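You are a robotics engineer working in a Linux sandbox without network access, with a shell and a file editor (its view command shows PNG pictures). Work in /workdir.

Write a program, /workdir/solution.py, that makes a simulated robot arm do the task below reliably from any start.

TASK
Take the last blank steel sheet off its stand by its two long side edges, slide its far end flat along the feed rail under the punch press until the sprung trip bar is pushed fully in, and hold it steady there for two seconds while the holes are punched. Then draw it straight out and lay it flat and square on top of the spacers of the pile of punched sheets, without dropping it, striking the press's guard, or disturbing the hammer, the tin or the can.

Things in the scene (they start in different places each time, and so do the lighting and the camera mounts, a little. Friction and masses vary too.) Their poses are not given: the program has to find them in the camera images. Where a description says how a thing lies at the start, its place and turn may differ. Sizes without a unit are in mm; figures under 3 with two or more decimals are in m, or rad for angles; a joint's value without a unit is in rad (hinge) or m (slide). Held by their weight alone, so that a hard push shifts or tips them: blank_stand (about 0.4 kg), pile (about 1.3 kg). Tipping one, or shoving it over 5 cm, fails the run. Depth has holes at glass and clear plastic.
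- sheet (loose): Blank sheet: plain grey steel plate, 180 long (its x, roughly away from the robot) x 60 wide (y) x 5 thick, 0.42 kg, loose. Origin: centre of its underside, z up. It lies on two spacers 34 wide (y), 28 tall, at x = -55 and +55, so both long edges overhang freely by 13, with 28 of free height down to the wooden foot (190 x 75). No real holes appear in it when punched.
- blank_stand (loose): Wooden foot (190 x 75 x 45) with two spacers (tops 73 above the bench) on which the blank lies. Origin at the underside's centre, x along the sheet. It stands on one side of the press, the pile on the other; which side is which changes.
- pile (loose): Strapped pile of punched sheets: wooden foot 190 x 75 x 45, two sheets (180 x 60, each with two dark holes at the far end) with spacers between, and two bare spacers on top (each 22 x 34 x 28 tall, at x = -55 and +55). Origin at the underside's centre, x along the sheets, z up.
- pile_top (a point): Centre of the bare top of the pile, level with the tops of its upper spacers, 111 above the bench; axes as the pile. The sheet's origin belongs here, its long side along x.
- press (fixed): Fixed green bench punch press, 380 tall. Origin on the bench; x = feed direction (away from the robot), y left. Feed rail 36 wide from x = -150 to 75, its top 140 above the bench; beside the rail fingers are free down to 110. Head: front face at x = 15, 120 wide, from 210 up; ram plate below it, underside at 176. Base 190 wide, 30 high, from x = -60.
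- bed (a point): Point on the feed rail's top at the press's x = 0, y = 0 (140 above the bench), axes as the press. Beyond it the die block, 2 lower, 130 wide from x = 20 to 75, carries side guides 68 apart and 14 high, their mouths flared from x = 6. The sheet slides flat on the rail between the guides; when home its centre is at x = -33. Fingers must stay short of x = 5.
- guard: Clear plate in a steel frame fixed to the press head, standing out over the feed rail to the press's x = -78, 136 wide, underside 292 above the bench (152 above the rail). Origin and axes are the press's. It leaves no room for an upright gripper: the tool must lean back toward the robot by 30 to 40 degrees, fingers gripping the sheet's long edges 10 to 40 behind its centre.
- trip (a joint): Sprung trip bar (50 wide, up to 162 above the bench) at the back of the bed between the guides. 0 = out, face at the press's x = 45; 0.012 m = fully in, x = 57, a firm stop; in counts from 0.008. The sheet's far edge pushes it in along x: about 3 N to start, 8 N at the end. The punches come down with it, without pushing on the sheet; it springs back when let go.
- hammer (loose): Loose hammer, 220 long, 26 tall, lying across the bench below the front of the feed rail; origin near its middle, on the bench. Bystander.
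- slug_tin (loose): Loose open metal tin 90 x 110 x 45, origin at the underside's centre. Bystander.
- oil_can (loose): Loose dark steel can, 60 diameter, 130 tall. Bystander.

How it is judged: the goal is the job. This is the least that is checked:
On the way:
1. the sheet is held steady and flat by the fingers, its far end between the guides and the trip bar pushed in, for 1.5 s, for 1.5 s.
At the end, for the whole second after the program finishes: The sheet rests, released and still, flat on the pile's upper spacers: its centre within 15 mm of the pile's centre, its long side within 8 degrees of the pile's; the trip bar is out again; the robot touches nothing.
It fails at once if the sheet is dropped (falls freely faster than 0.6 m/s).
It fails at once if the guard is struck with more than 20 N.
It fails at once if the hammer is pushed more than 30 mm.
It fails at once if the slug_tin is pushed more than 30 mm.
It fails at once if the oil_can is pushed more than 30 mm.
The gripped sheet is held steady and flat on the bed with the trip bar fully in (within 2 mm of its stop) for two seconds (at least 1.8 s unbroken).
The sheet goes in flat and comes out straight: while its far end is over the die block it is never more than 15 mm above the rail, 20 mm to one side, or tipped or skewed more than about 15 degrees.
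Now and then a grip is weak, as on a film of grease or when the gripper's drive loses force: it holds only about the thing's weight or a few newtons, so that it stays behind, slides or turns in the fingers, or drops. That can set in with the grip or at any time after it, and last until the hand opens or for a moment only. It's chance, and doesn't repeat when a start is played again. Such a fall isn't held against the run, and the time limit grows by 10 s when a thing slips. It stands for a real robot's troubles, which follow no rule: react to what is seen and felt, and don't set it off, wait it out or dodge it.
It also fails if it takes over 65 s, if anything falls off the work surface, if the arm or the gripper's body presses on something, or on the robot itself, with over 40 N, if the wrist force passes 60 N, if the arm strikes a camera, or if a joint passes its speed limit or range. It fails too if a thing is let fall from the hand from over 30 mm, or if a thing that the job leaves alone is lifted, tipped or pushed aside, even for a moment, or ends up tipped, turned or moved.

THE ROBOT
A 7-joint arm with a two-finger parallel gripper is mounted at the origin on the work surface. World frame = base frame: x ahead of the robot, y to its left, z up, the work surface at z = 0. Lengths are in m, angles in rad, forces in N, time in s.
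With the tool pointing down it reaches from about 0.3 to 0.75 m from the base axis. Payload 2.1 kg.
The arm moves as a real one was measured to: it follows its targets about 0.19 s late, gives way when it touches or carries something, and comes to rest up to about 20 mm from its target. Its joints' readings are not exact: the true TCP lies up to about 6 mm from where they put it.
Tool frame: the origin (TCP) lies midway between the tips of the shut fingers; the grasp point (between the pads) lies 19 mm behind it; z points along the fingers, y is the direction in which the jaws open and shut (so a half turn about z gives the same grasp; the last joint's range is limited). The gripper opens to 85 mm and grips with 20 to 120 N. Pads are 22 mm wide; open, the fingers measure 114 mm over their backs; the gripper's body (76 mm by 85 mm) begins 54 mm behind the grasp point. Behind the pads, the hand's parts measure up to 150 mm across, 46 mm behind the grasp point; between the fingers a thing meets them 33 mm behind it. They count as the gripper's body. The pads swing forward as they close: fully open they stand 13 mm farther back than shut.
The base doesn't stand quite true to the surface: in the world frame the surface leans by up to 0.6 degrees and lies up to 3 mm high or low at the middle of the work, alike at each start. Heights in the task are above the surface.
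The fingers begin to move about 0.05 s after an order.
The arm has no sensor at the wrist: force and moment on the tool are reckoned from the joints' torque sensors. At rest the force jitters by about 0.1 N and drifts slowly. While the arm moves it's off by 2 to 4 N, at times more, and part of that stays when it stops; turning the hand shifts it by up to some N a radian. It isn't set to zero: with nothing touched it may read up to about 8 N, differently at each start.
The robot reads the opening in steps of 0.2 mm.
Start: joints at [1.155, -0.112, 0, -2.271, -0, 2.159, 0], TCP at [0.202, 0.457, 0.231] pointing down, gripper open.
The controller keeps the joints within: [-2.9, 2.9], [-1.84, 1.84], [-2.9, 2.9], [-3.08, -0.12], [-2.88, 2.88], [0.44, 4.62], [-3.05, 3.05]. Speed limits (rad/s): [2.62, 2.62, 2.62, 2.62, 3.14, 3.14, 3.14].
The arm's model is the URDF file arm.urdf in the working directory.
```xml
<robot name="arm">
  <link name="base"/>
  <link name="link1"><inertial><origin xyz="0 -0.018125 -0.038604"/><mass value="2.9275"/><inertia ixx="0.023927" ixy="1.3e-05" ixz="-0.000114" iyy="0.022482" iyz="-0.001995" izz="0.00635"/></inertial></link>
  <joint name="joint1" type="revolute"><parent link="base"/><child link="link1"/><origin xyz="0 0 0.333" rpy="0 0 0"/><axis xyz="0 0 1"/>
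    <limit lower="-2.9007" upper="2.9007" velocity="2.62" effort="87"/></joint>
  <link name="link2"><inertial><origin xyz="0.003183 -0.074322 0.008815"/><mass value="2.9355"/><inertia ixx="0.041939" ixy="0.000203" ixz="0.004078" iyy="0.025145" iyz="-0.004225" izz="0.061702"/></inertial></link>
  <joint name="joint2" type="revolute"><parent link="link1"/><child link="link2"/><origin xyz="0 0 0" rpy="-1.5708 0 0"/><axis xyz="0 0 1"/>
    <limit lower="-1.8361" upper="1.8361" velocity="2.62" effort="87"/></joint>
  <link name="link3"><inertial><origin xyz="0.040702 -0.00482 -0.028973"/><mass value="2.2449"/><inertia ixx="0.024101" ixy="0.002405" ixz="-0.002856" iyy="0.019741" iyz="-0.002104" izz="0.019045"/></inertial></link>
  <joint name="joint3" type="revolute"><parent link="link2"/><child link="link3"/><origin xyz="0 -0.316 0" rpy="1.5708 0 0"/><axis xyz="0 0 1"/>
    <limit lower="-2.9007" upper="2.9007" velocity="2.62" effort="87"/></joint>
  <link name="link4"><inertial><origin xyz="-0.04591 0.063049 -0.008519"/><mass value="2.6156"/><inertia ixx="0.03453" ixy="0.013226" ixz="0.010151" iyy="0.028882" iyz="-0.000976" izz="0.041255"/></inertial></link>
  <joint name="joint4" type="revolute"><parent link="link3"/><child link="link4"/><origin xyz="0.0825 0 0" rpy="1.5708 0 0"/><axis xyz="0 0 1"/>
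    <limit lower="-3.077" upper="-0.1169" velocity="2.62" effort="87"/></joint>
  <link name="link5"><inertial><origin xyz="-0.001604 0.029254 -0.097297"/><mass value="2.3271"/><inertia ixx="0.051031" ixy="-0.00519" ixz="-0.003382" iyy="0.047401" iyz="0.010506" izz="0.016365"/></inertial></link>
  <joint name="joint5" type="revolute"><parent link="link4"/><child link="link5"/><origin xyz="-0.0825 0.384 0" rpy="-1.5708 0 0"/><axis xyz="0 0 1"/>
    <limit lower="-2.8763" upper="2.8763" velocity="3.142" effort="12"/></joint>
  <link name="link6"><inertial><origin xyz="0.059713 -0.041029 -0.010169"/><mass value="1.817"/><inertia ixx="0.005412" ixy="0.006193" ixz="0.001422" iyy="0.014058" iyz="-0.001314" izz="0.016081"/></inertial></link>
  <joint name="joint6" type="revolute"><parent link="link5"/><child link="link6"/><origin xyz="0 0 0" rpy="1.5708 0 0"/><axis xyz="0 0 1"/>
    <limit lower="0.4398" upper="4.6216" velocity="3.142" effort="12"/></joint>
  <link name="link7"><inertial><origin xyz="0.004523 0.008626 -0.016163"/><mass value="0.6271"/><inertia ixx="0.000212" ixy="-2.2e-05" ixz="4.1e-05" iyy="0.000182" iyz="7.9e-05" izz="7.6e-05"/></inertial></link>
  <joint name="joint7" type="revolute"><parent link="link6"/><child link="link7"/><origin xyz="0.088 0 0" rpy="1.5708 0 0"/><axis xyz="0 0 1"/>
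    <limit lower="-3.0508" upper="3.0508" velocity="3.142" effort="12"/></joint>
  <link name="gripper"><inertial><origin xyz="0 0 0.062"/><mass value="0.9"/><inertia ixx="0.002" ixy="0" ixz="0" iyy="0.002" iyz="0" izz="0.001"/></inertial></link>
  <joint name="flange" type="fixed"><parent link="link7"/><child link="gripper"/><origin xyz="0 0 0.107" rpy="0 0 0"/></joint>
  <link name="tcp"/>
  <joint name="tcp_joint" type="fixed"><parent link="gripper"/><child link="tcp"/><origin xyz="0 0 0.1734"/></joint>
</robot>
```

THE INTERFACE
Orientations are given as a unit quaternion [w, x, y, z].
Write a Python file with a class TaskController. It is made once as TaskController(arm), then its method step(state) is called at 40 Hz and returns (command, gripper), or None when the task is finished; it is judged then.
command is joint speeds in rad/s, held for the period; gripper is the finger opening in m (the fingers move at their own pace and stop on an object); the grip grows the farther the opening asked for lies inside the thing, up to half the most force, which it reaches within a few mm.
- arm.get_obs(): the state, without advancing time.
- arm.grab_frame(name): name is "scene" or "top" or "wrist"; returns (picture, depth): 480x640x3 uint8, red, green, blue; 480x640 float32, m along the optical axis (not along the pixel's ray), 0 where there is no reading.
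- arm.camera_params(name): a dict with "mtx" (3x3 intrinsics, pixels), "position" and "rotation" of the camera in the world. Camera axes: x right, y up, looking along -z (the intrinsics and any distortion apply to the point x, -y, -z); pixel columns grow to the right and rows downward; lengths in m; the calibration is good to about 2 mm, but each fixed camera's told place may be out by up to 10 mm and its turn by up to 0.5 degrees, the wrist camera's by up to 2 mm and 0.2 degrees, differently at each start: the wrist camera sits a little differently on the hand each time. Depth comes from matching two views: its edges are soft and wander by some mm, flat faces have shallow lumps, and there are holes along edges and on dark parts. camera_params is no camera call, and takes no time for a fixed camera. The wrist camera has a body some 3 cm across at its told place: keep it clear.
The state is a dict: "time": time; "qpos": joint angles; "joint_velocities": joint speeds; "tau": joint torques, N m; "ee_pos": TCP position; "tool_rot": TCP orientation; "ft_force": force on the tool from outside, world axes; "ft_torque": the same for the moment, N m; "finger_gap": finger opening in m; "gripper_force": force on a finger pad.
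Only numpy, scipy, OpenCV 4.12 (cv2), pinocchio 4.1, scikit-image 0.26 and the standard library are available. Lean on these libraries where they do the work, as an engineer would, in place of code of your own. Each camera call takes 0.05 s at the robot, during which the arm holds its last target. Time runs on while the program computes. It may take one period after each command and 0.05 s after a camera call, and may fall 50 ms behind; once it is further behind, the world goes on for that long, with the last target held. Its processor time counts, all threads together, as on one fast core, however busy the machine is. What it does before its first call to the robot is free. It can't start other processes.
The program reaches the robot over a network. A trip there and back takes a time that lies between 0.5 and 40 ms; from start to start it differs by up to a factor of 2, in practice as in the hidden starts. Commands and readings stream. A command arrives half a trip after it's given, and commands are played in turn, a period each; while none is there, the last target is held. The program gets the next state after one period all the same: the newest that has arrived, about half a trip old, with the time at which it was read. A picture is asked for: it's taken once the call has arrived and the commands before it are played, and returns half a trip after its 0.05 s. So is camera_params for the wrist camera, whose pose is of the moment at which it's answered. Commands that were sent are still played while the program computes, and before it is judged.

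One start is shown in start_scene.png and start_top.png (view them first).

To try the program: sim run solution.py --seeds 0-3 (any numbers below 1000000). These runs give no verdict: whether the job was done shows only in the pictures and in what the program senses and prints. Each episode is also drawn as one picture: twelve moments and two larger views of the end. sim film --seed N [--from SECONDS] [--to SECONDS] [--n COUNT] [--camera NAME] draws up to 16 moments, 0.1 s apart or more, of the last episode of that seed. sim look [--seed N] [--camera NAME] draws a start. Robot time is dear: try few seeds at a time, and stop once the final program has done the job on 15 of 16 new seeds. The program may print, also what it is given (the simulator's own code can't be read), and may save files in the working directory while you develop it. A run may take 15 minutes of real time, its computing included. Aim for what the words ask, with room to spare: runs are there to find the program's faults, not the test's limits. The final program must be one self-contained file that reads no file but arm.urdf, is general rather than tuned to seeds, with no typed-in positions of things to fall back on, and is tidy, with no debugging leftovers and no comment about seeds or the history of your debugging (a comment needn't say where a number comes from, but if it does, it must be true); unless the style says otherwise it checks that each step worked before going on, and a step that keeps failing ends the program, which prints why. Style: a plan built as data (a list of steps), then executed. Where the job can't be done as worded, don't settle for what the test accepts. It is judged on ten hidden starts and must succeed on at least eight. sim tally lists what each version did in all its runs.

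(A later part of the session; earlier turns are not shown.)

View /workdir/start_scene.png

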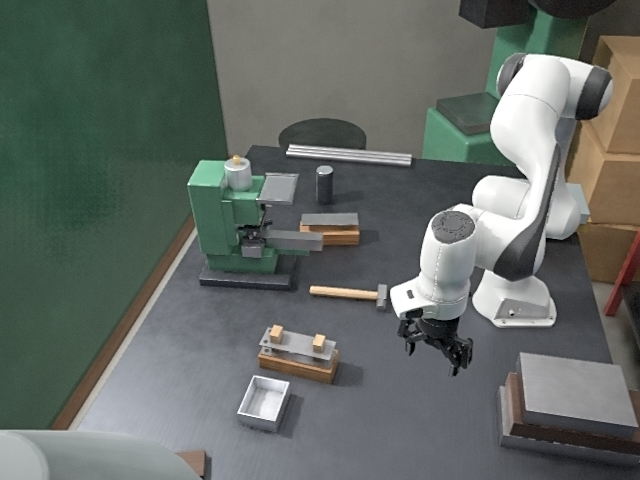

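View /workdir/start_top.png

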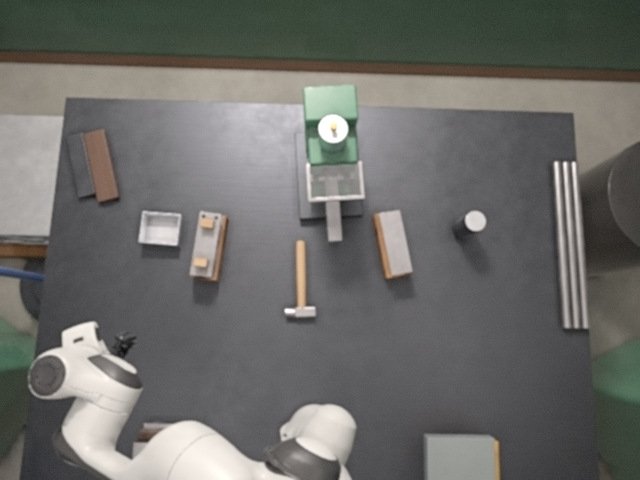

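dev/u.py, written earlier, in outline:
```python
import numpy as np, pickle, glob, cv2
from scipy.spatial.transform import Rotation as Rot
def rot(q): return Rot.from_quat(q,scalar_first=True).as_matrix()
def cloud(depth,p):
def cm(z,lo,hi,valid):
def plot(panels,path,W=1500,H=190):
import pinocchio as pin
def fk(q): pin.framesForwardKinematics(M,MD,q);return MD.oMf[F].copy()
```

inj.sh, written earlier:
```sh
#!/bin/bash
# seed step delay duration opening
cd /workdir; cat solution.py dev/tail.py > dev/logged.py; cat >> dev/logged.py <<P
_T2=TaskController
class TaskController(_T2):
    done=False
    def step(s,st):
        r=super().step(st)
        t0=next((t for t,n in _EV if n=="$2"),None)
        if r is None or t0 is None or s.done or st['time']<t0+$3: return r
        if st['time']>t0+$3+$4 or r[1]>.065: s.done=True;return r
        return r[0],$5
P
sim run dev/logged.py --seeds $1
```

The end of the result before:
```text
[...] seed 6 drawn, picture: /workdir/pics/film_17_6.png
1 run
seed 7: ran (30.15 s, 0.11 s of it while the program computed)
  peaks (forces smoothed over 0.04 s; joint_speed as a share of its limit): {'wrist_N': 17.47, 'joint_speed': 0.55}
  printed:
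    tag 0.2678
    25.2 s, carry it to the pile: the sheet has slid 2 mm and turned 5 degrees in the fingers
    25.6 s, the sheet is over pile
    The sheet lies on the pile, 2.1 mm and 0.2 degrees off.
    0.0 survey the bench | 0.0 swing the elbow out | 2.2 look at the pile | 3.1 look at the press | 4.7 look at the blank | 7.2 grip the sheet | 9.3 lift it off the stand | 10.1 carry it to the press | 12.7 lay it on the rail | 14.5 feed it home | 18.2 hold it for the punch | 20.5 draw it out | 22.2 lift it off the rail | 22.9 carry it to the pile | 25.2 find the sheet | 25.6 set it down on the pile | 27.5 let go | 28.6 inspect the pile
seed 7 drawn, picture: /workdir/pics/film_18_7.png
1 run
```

```bash
cd /workdir; dev/inj.sh 8 "carry it to the press" 0.3 99 0.05984; dev/inj.sh 9 "carry it to the pile" 0.75 0.5 0.0605; dev/inj.sh 10 "hold it for the punch" 0.8 99 0.05996
cat > dev/holdq.py <<'E'
from u import *
import sys,os
P=[]
for f in sorted(glob.glob('../data/run_*'),key=os.path.getmtime)[-int(sys.argv[1]):]:
    d=pickle.load(open(f,'rb'));ev=d['ev'];B=pin.SE3(d['places']['bed'])
    i=[k for k,e in enumerate(ev) if e[1].startswith('hold')]
    if not i or i[-1]+1>=len(ev): continue
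    t0,t1=ev[i[-1]][0],ev[i[-1]+1][0]
    L=[l for l in d['log'] if t0-3<l['time']<t1-.1 and l['held'] is not None];t=np.array([l['time'] for l in L]);F=np.array([l['ft_force'] for l in L])@B.rotation
    S=[B.inverse()*fk(l['qpos'])*pin.SE3(l['held']) for l in L];X=np.array([s.translation for s in S])*1e3;h=t>t0
    print(f[-10:-4],'x max %.1f hold x %.1f..%.1f y %.1f z %.1f'%(X[:,0].max(),X[h,0].min(),X[h,0].max(),X[h,1].mean(),X[h,2].mean()),'rpy',np.degrees(pin.rpy.matrixToRpy(S[-1].rotation)).round(1),'Fstd %.1f'%F[h,0].std(),'|y|max %.1f zmax %.1f'%(abs(X[:,1]).max(),X[:,2].max()))
    P.append((f[-10:-4],t,F))
plot(P[-9:],'../m.png',H=150)
E
cd dev; python3 holdq.py 9
```

View /workdir/m.png

```text
seed 8: ran (36.59 s, 0.05 s of it while the program computed)
  peaks (forces smoothed over 0.04 s; joint_speed as a share of its limit): {'wrist_N': 20.31, 'joint_speed': 0.55}
  printed:
    tag 0.3060
    13.0 s, carry it to the press: the hand has bumped into something
    13.3 s, the sheet is over bed
    The sheet lies on the pile, 2.5 mm and 0.1 degrees off.
    0.0 survey the bench | 0.0 swing the elbow out | 2.1 look at the pile | 4.7 look at the press | 6.5 look at the blank | 8.4 grip the sheet | 10.5 lift it off the stand | 11.2 carry it to the press | 13.0 find the sheet | 13.3 set it down on the bed | 17.0 grip afresh on the rail | 20.9 feed it home | 25.1 hold it for the punch | 27.4 draw it out | 29.1 lift it off the rail | 29.8 carry it to the pile | 32.1 lay it on the pile | 33.9 let go | 35.1 inspect the pile
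seed 8 drawn, picture: /workdir/pics/film_19_8.png
1 run
seed 9: stopped at 48.87 s: the program stopped with an error, or used up its computing time (48.87 s, 0.08 s of it while the program computed)
  peaks (forces smoothed over 0.04 s; joint_speed as a share of its limit): {'wrist_N': 17.81, 'joint_speed': 0.54}
  printed:
    Traceback (most recent call last):
      File "/workdir/dev/logged.py", line 1000, in step
        r=super().step(st)
      File "/workdir/dev/logged.py", line 993, in step
        _pk.dump(dict(log=_LOG,fr=_FR,ev=_EV,places={k:H(v) for k,v in j.places.items()},mount=H(j.mount),rays=j.wrist.rays,top=s.top),open(f'/workdir/data/run_{s.tag}.pkl','wb'))
        ~~~~~~~~^^^^^^^^^^^^^^^^^^^^^^^^^^^^^^^^^^^^^^^^^^^^^^^^^^^^^^^^^^^^^^^^^^^^^^^^^^^^^^^^^^^^^^^^^^^^^^^^^^^^^^^^^^^^^^^^^^^^^^^^^^^^^^^^^^^^^^^^^^^^^^^^^^^^^^^^^^^^^^^^^^^
    OSError: [Errno 27] File too large
    tag 0.2871
    10.5 s, lift it off the stand: the sheet has left the fingers
    11.1 s, the sheet is on stand
    29.7 s, carry it to the pile: the sheet has left the fingers
    35.4 s, find the sheet: the sheet is nowhere in sight
    41.0 s, find the sheet: the sheet is nowhere in sight
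    44.7 s, the sheet is astray
    44.7 s, pick the sheet up: the sheet stands too steep to be picked up
    46.3 s, the sheet is astray
    46.3 s, pick the sheet up: the sheet stands too steep to be picked up
    48.7 s, the sheet is astray
    48.7 s, pick the sheet up: the sheet stands too steep to be picked up
    Giving up: 'pick the sheet up' has failed 3 times.
seed 9 drawn, picture: /workdir/pics/film_20_9.png
1 run
seed 10: ran (36.06 s, 0.27 s of it while the program computed)
  peaks (forces smoothed over 0.04 s; joint_speed as a share of its limit): {'wrist_N': 16.97, 'joint_speed': 0.54}
  printed:
    tag 0.3113
    19.3 s, hold it for the punch: the sheet gives way while it is held
    19.6 s, the sheet is on bed
    The sheet lies on the pile, 2.8 mm and 0.1 degrees off.
    0.0 survey the bench | 0.0 swing the elbow out | 2.3 look at the pile | 3.6 look at the press | 5.6 look at the blank | 7.6 grip the sheet | 9.7 lift it off the stand | 10.6 carry it to the press | 12.6 lay it on the rail | 14.4 feed it home | 18.1 hold it for the punch | 19.3 find the sheet | 19.6 grip afresh on the rail | 21.6 feed it home | 24.3 hold it for the punch | 26.6 draw it out | 28.3 lift it off the rail | 29.0 carry it to the pile | 31.5 lay it on the pile | 33.3 let go | 34.6 inspect the pile
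seed 10 drawn, picture: /workdir/pics/film_21_10.png
1 run
0.2945 x max -33.5 hold x -33.8..-33.7 y -1.0 z 0.0 rpy [-0.   0.3 -0.1] Fstd 0.1 |y|max 1.1 zmax 0.1
0.2996 x max -33.4 hold x -33.7..-33.7 y -0.7 z 0.6 rpy [0.  0.3 0. ] Fstd 0.1 |y|max 0.9 zmax 0.8
0.2740 x max -34.3 hold x -34.6..-34.6 y 1.1 z -1.2 rpy [ 0.   0.3 -0. ] Fstd 0.1 |y|max 1.1 zmax -0.6
0.2841 x max -32.6 hold x -32.9..-32.9 y -1.7 z 0.9 rpy [-0.2  0.3  0. ] Fstd 0.1 |y|max 1.7 zmax 1.0
0.3095 x max -32.3 hold x -32.6..-32.6 y -1.1 z 0.6 rpy [ 0.1  0.3 -0.1] Fstd 0.1 |y|max 1.1 zmax 0.7
0.2678 x max -33.7 hold x -34.1..-34.1 y -0.9 z 0.3 rpy [ 0.1  0.3 -0. ] Fstd 0.1 |y|max 1.0 zmax 0.4
0.3060 x max -32.4 hold x -32.7..-32.7 y -1.4 z 0.8 rpy [-0.2  0.3  0. ] Fstd 0.1 |y|max 1.5 zmax 0.9
Traceback (most recent call last):
  File "/workdir/dev/holdq.py", line 5, in <module>
    d=pickle.load(open(f,'rb'));ev=d['ev'];B=pin.SE3(d['places']['bed'])
_pickle.UnpicklingError: pickle data was truncated
```

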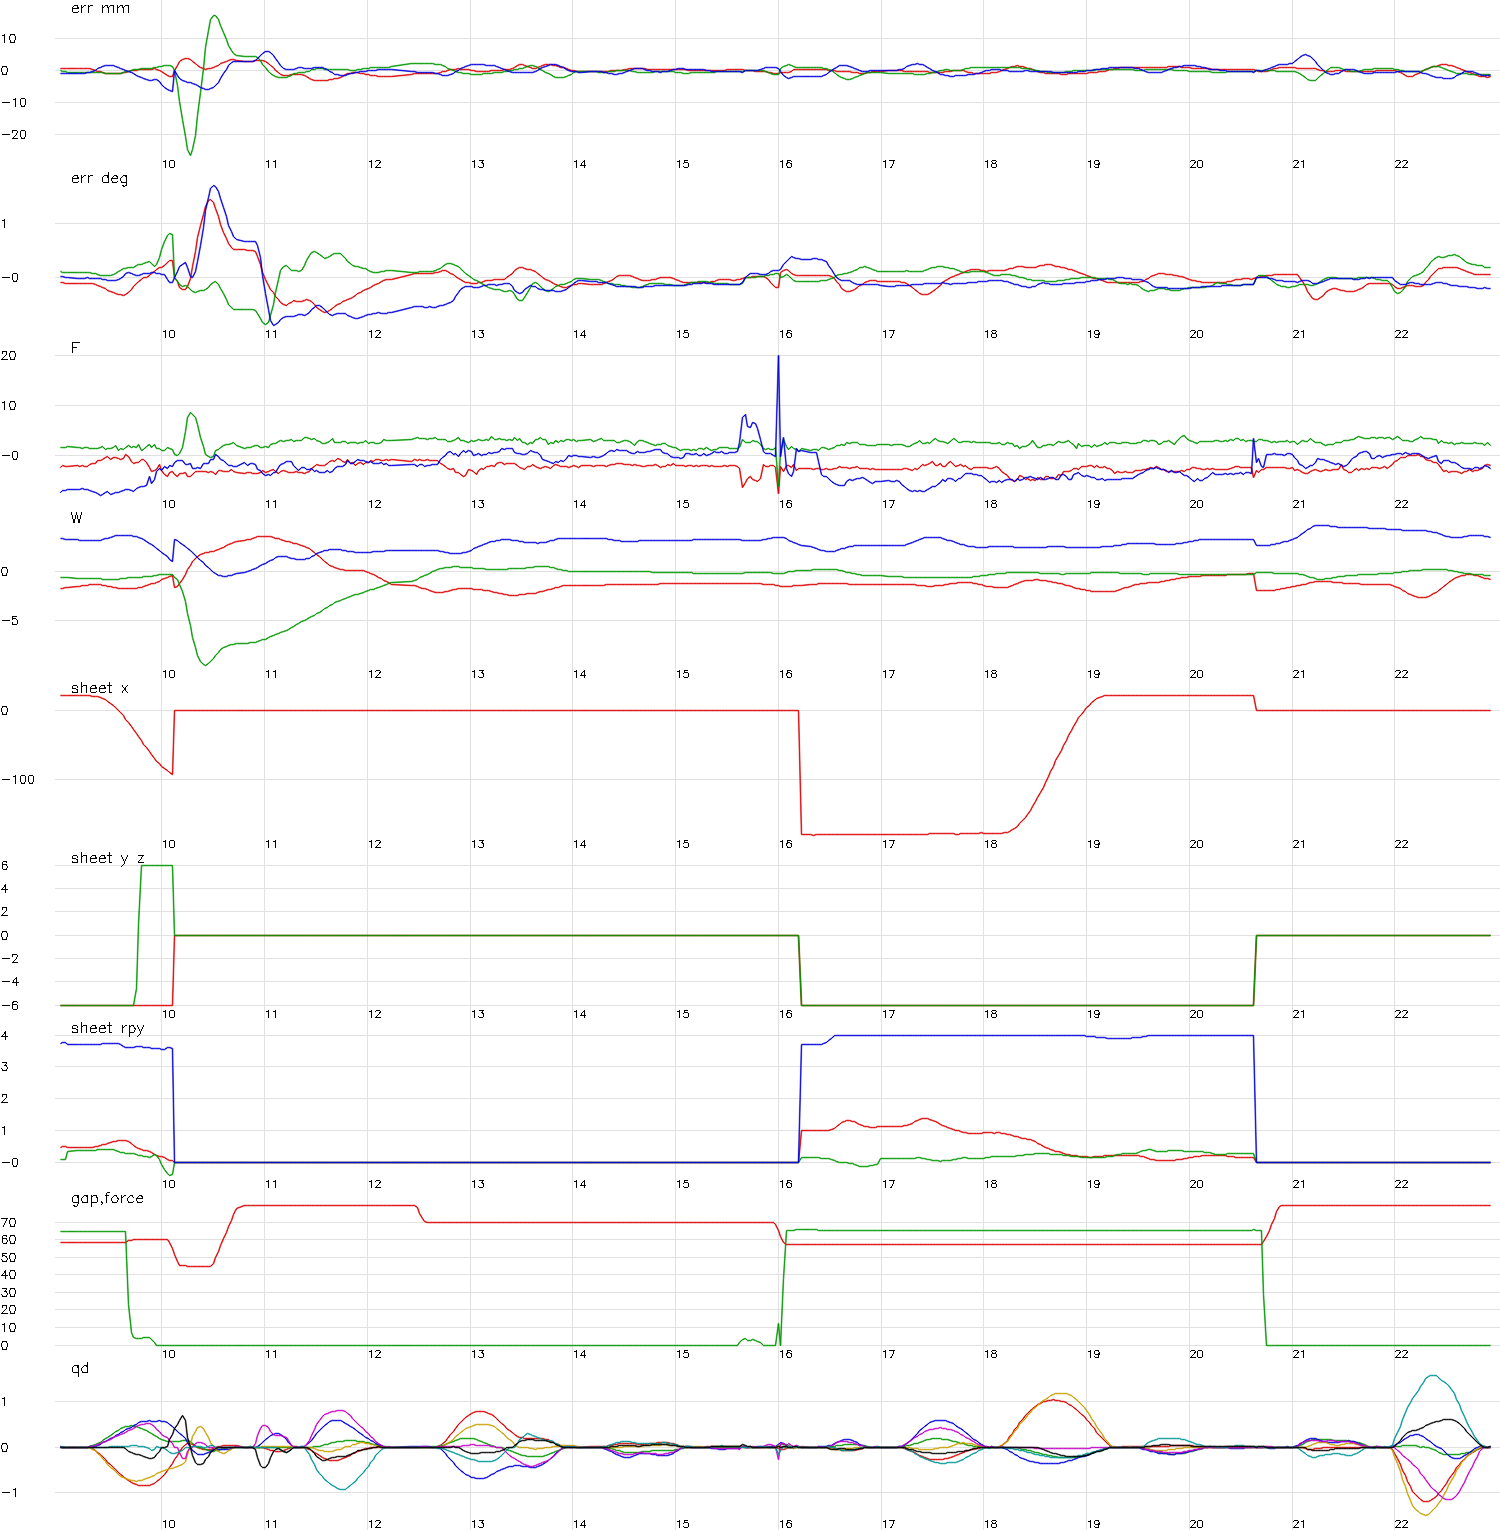

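```bash
cd /workdir; rm data/run_0.2871.pkl; sim film --seed 9 --from 28.6 --to 31 --n 8 --camera scene; sim film --seed 8 --from 12 --to 21 --n 16 --camera wrist
```

View /workdir/pics/film_20_9.png

```text
picture: /workdir/pics/part_1_9.png
picture: /workdir/pics/part_2_8.png
```

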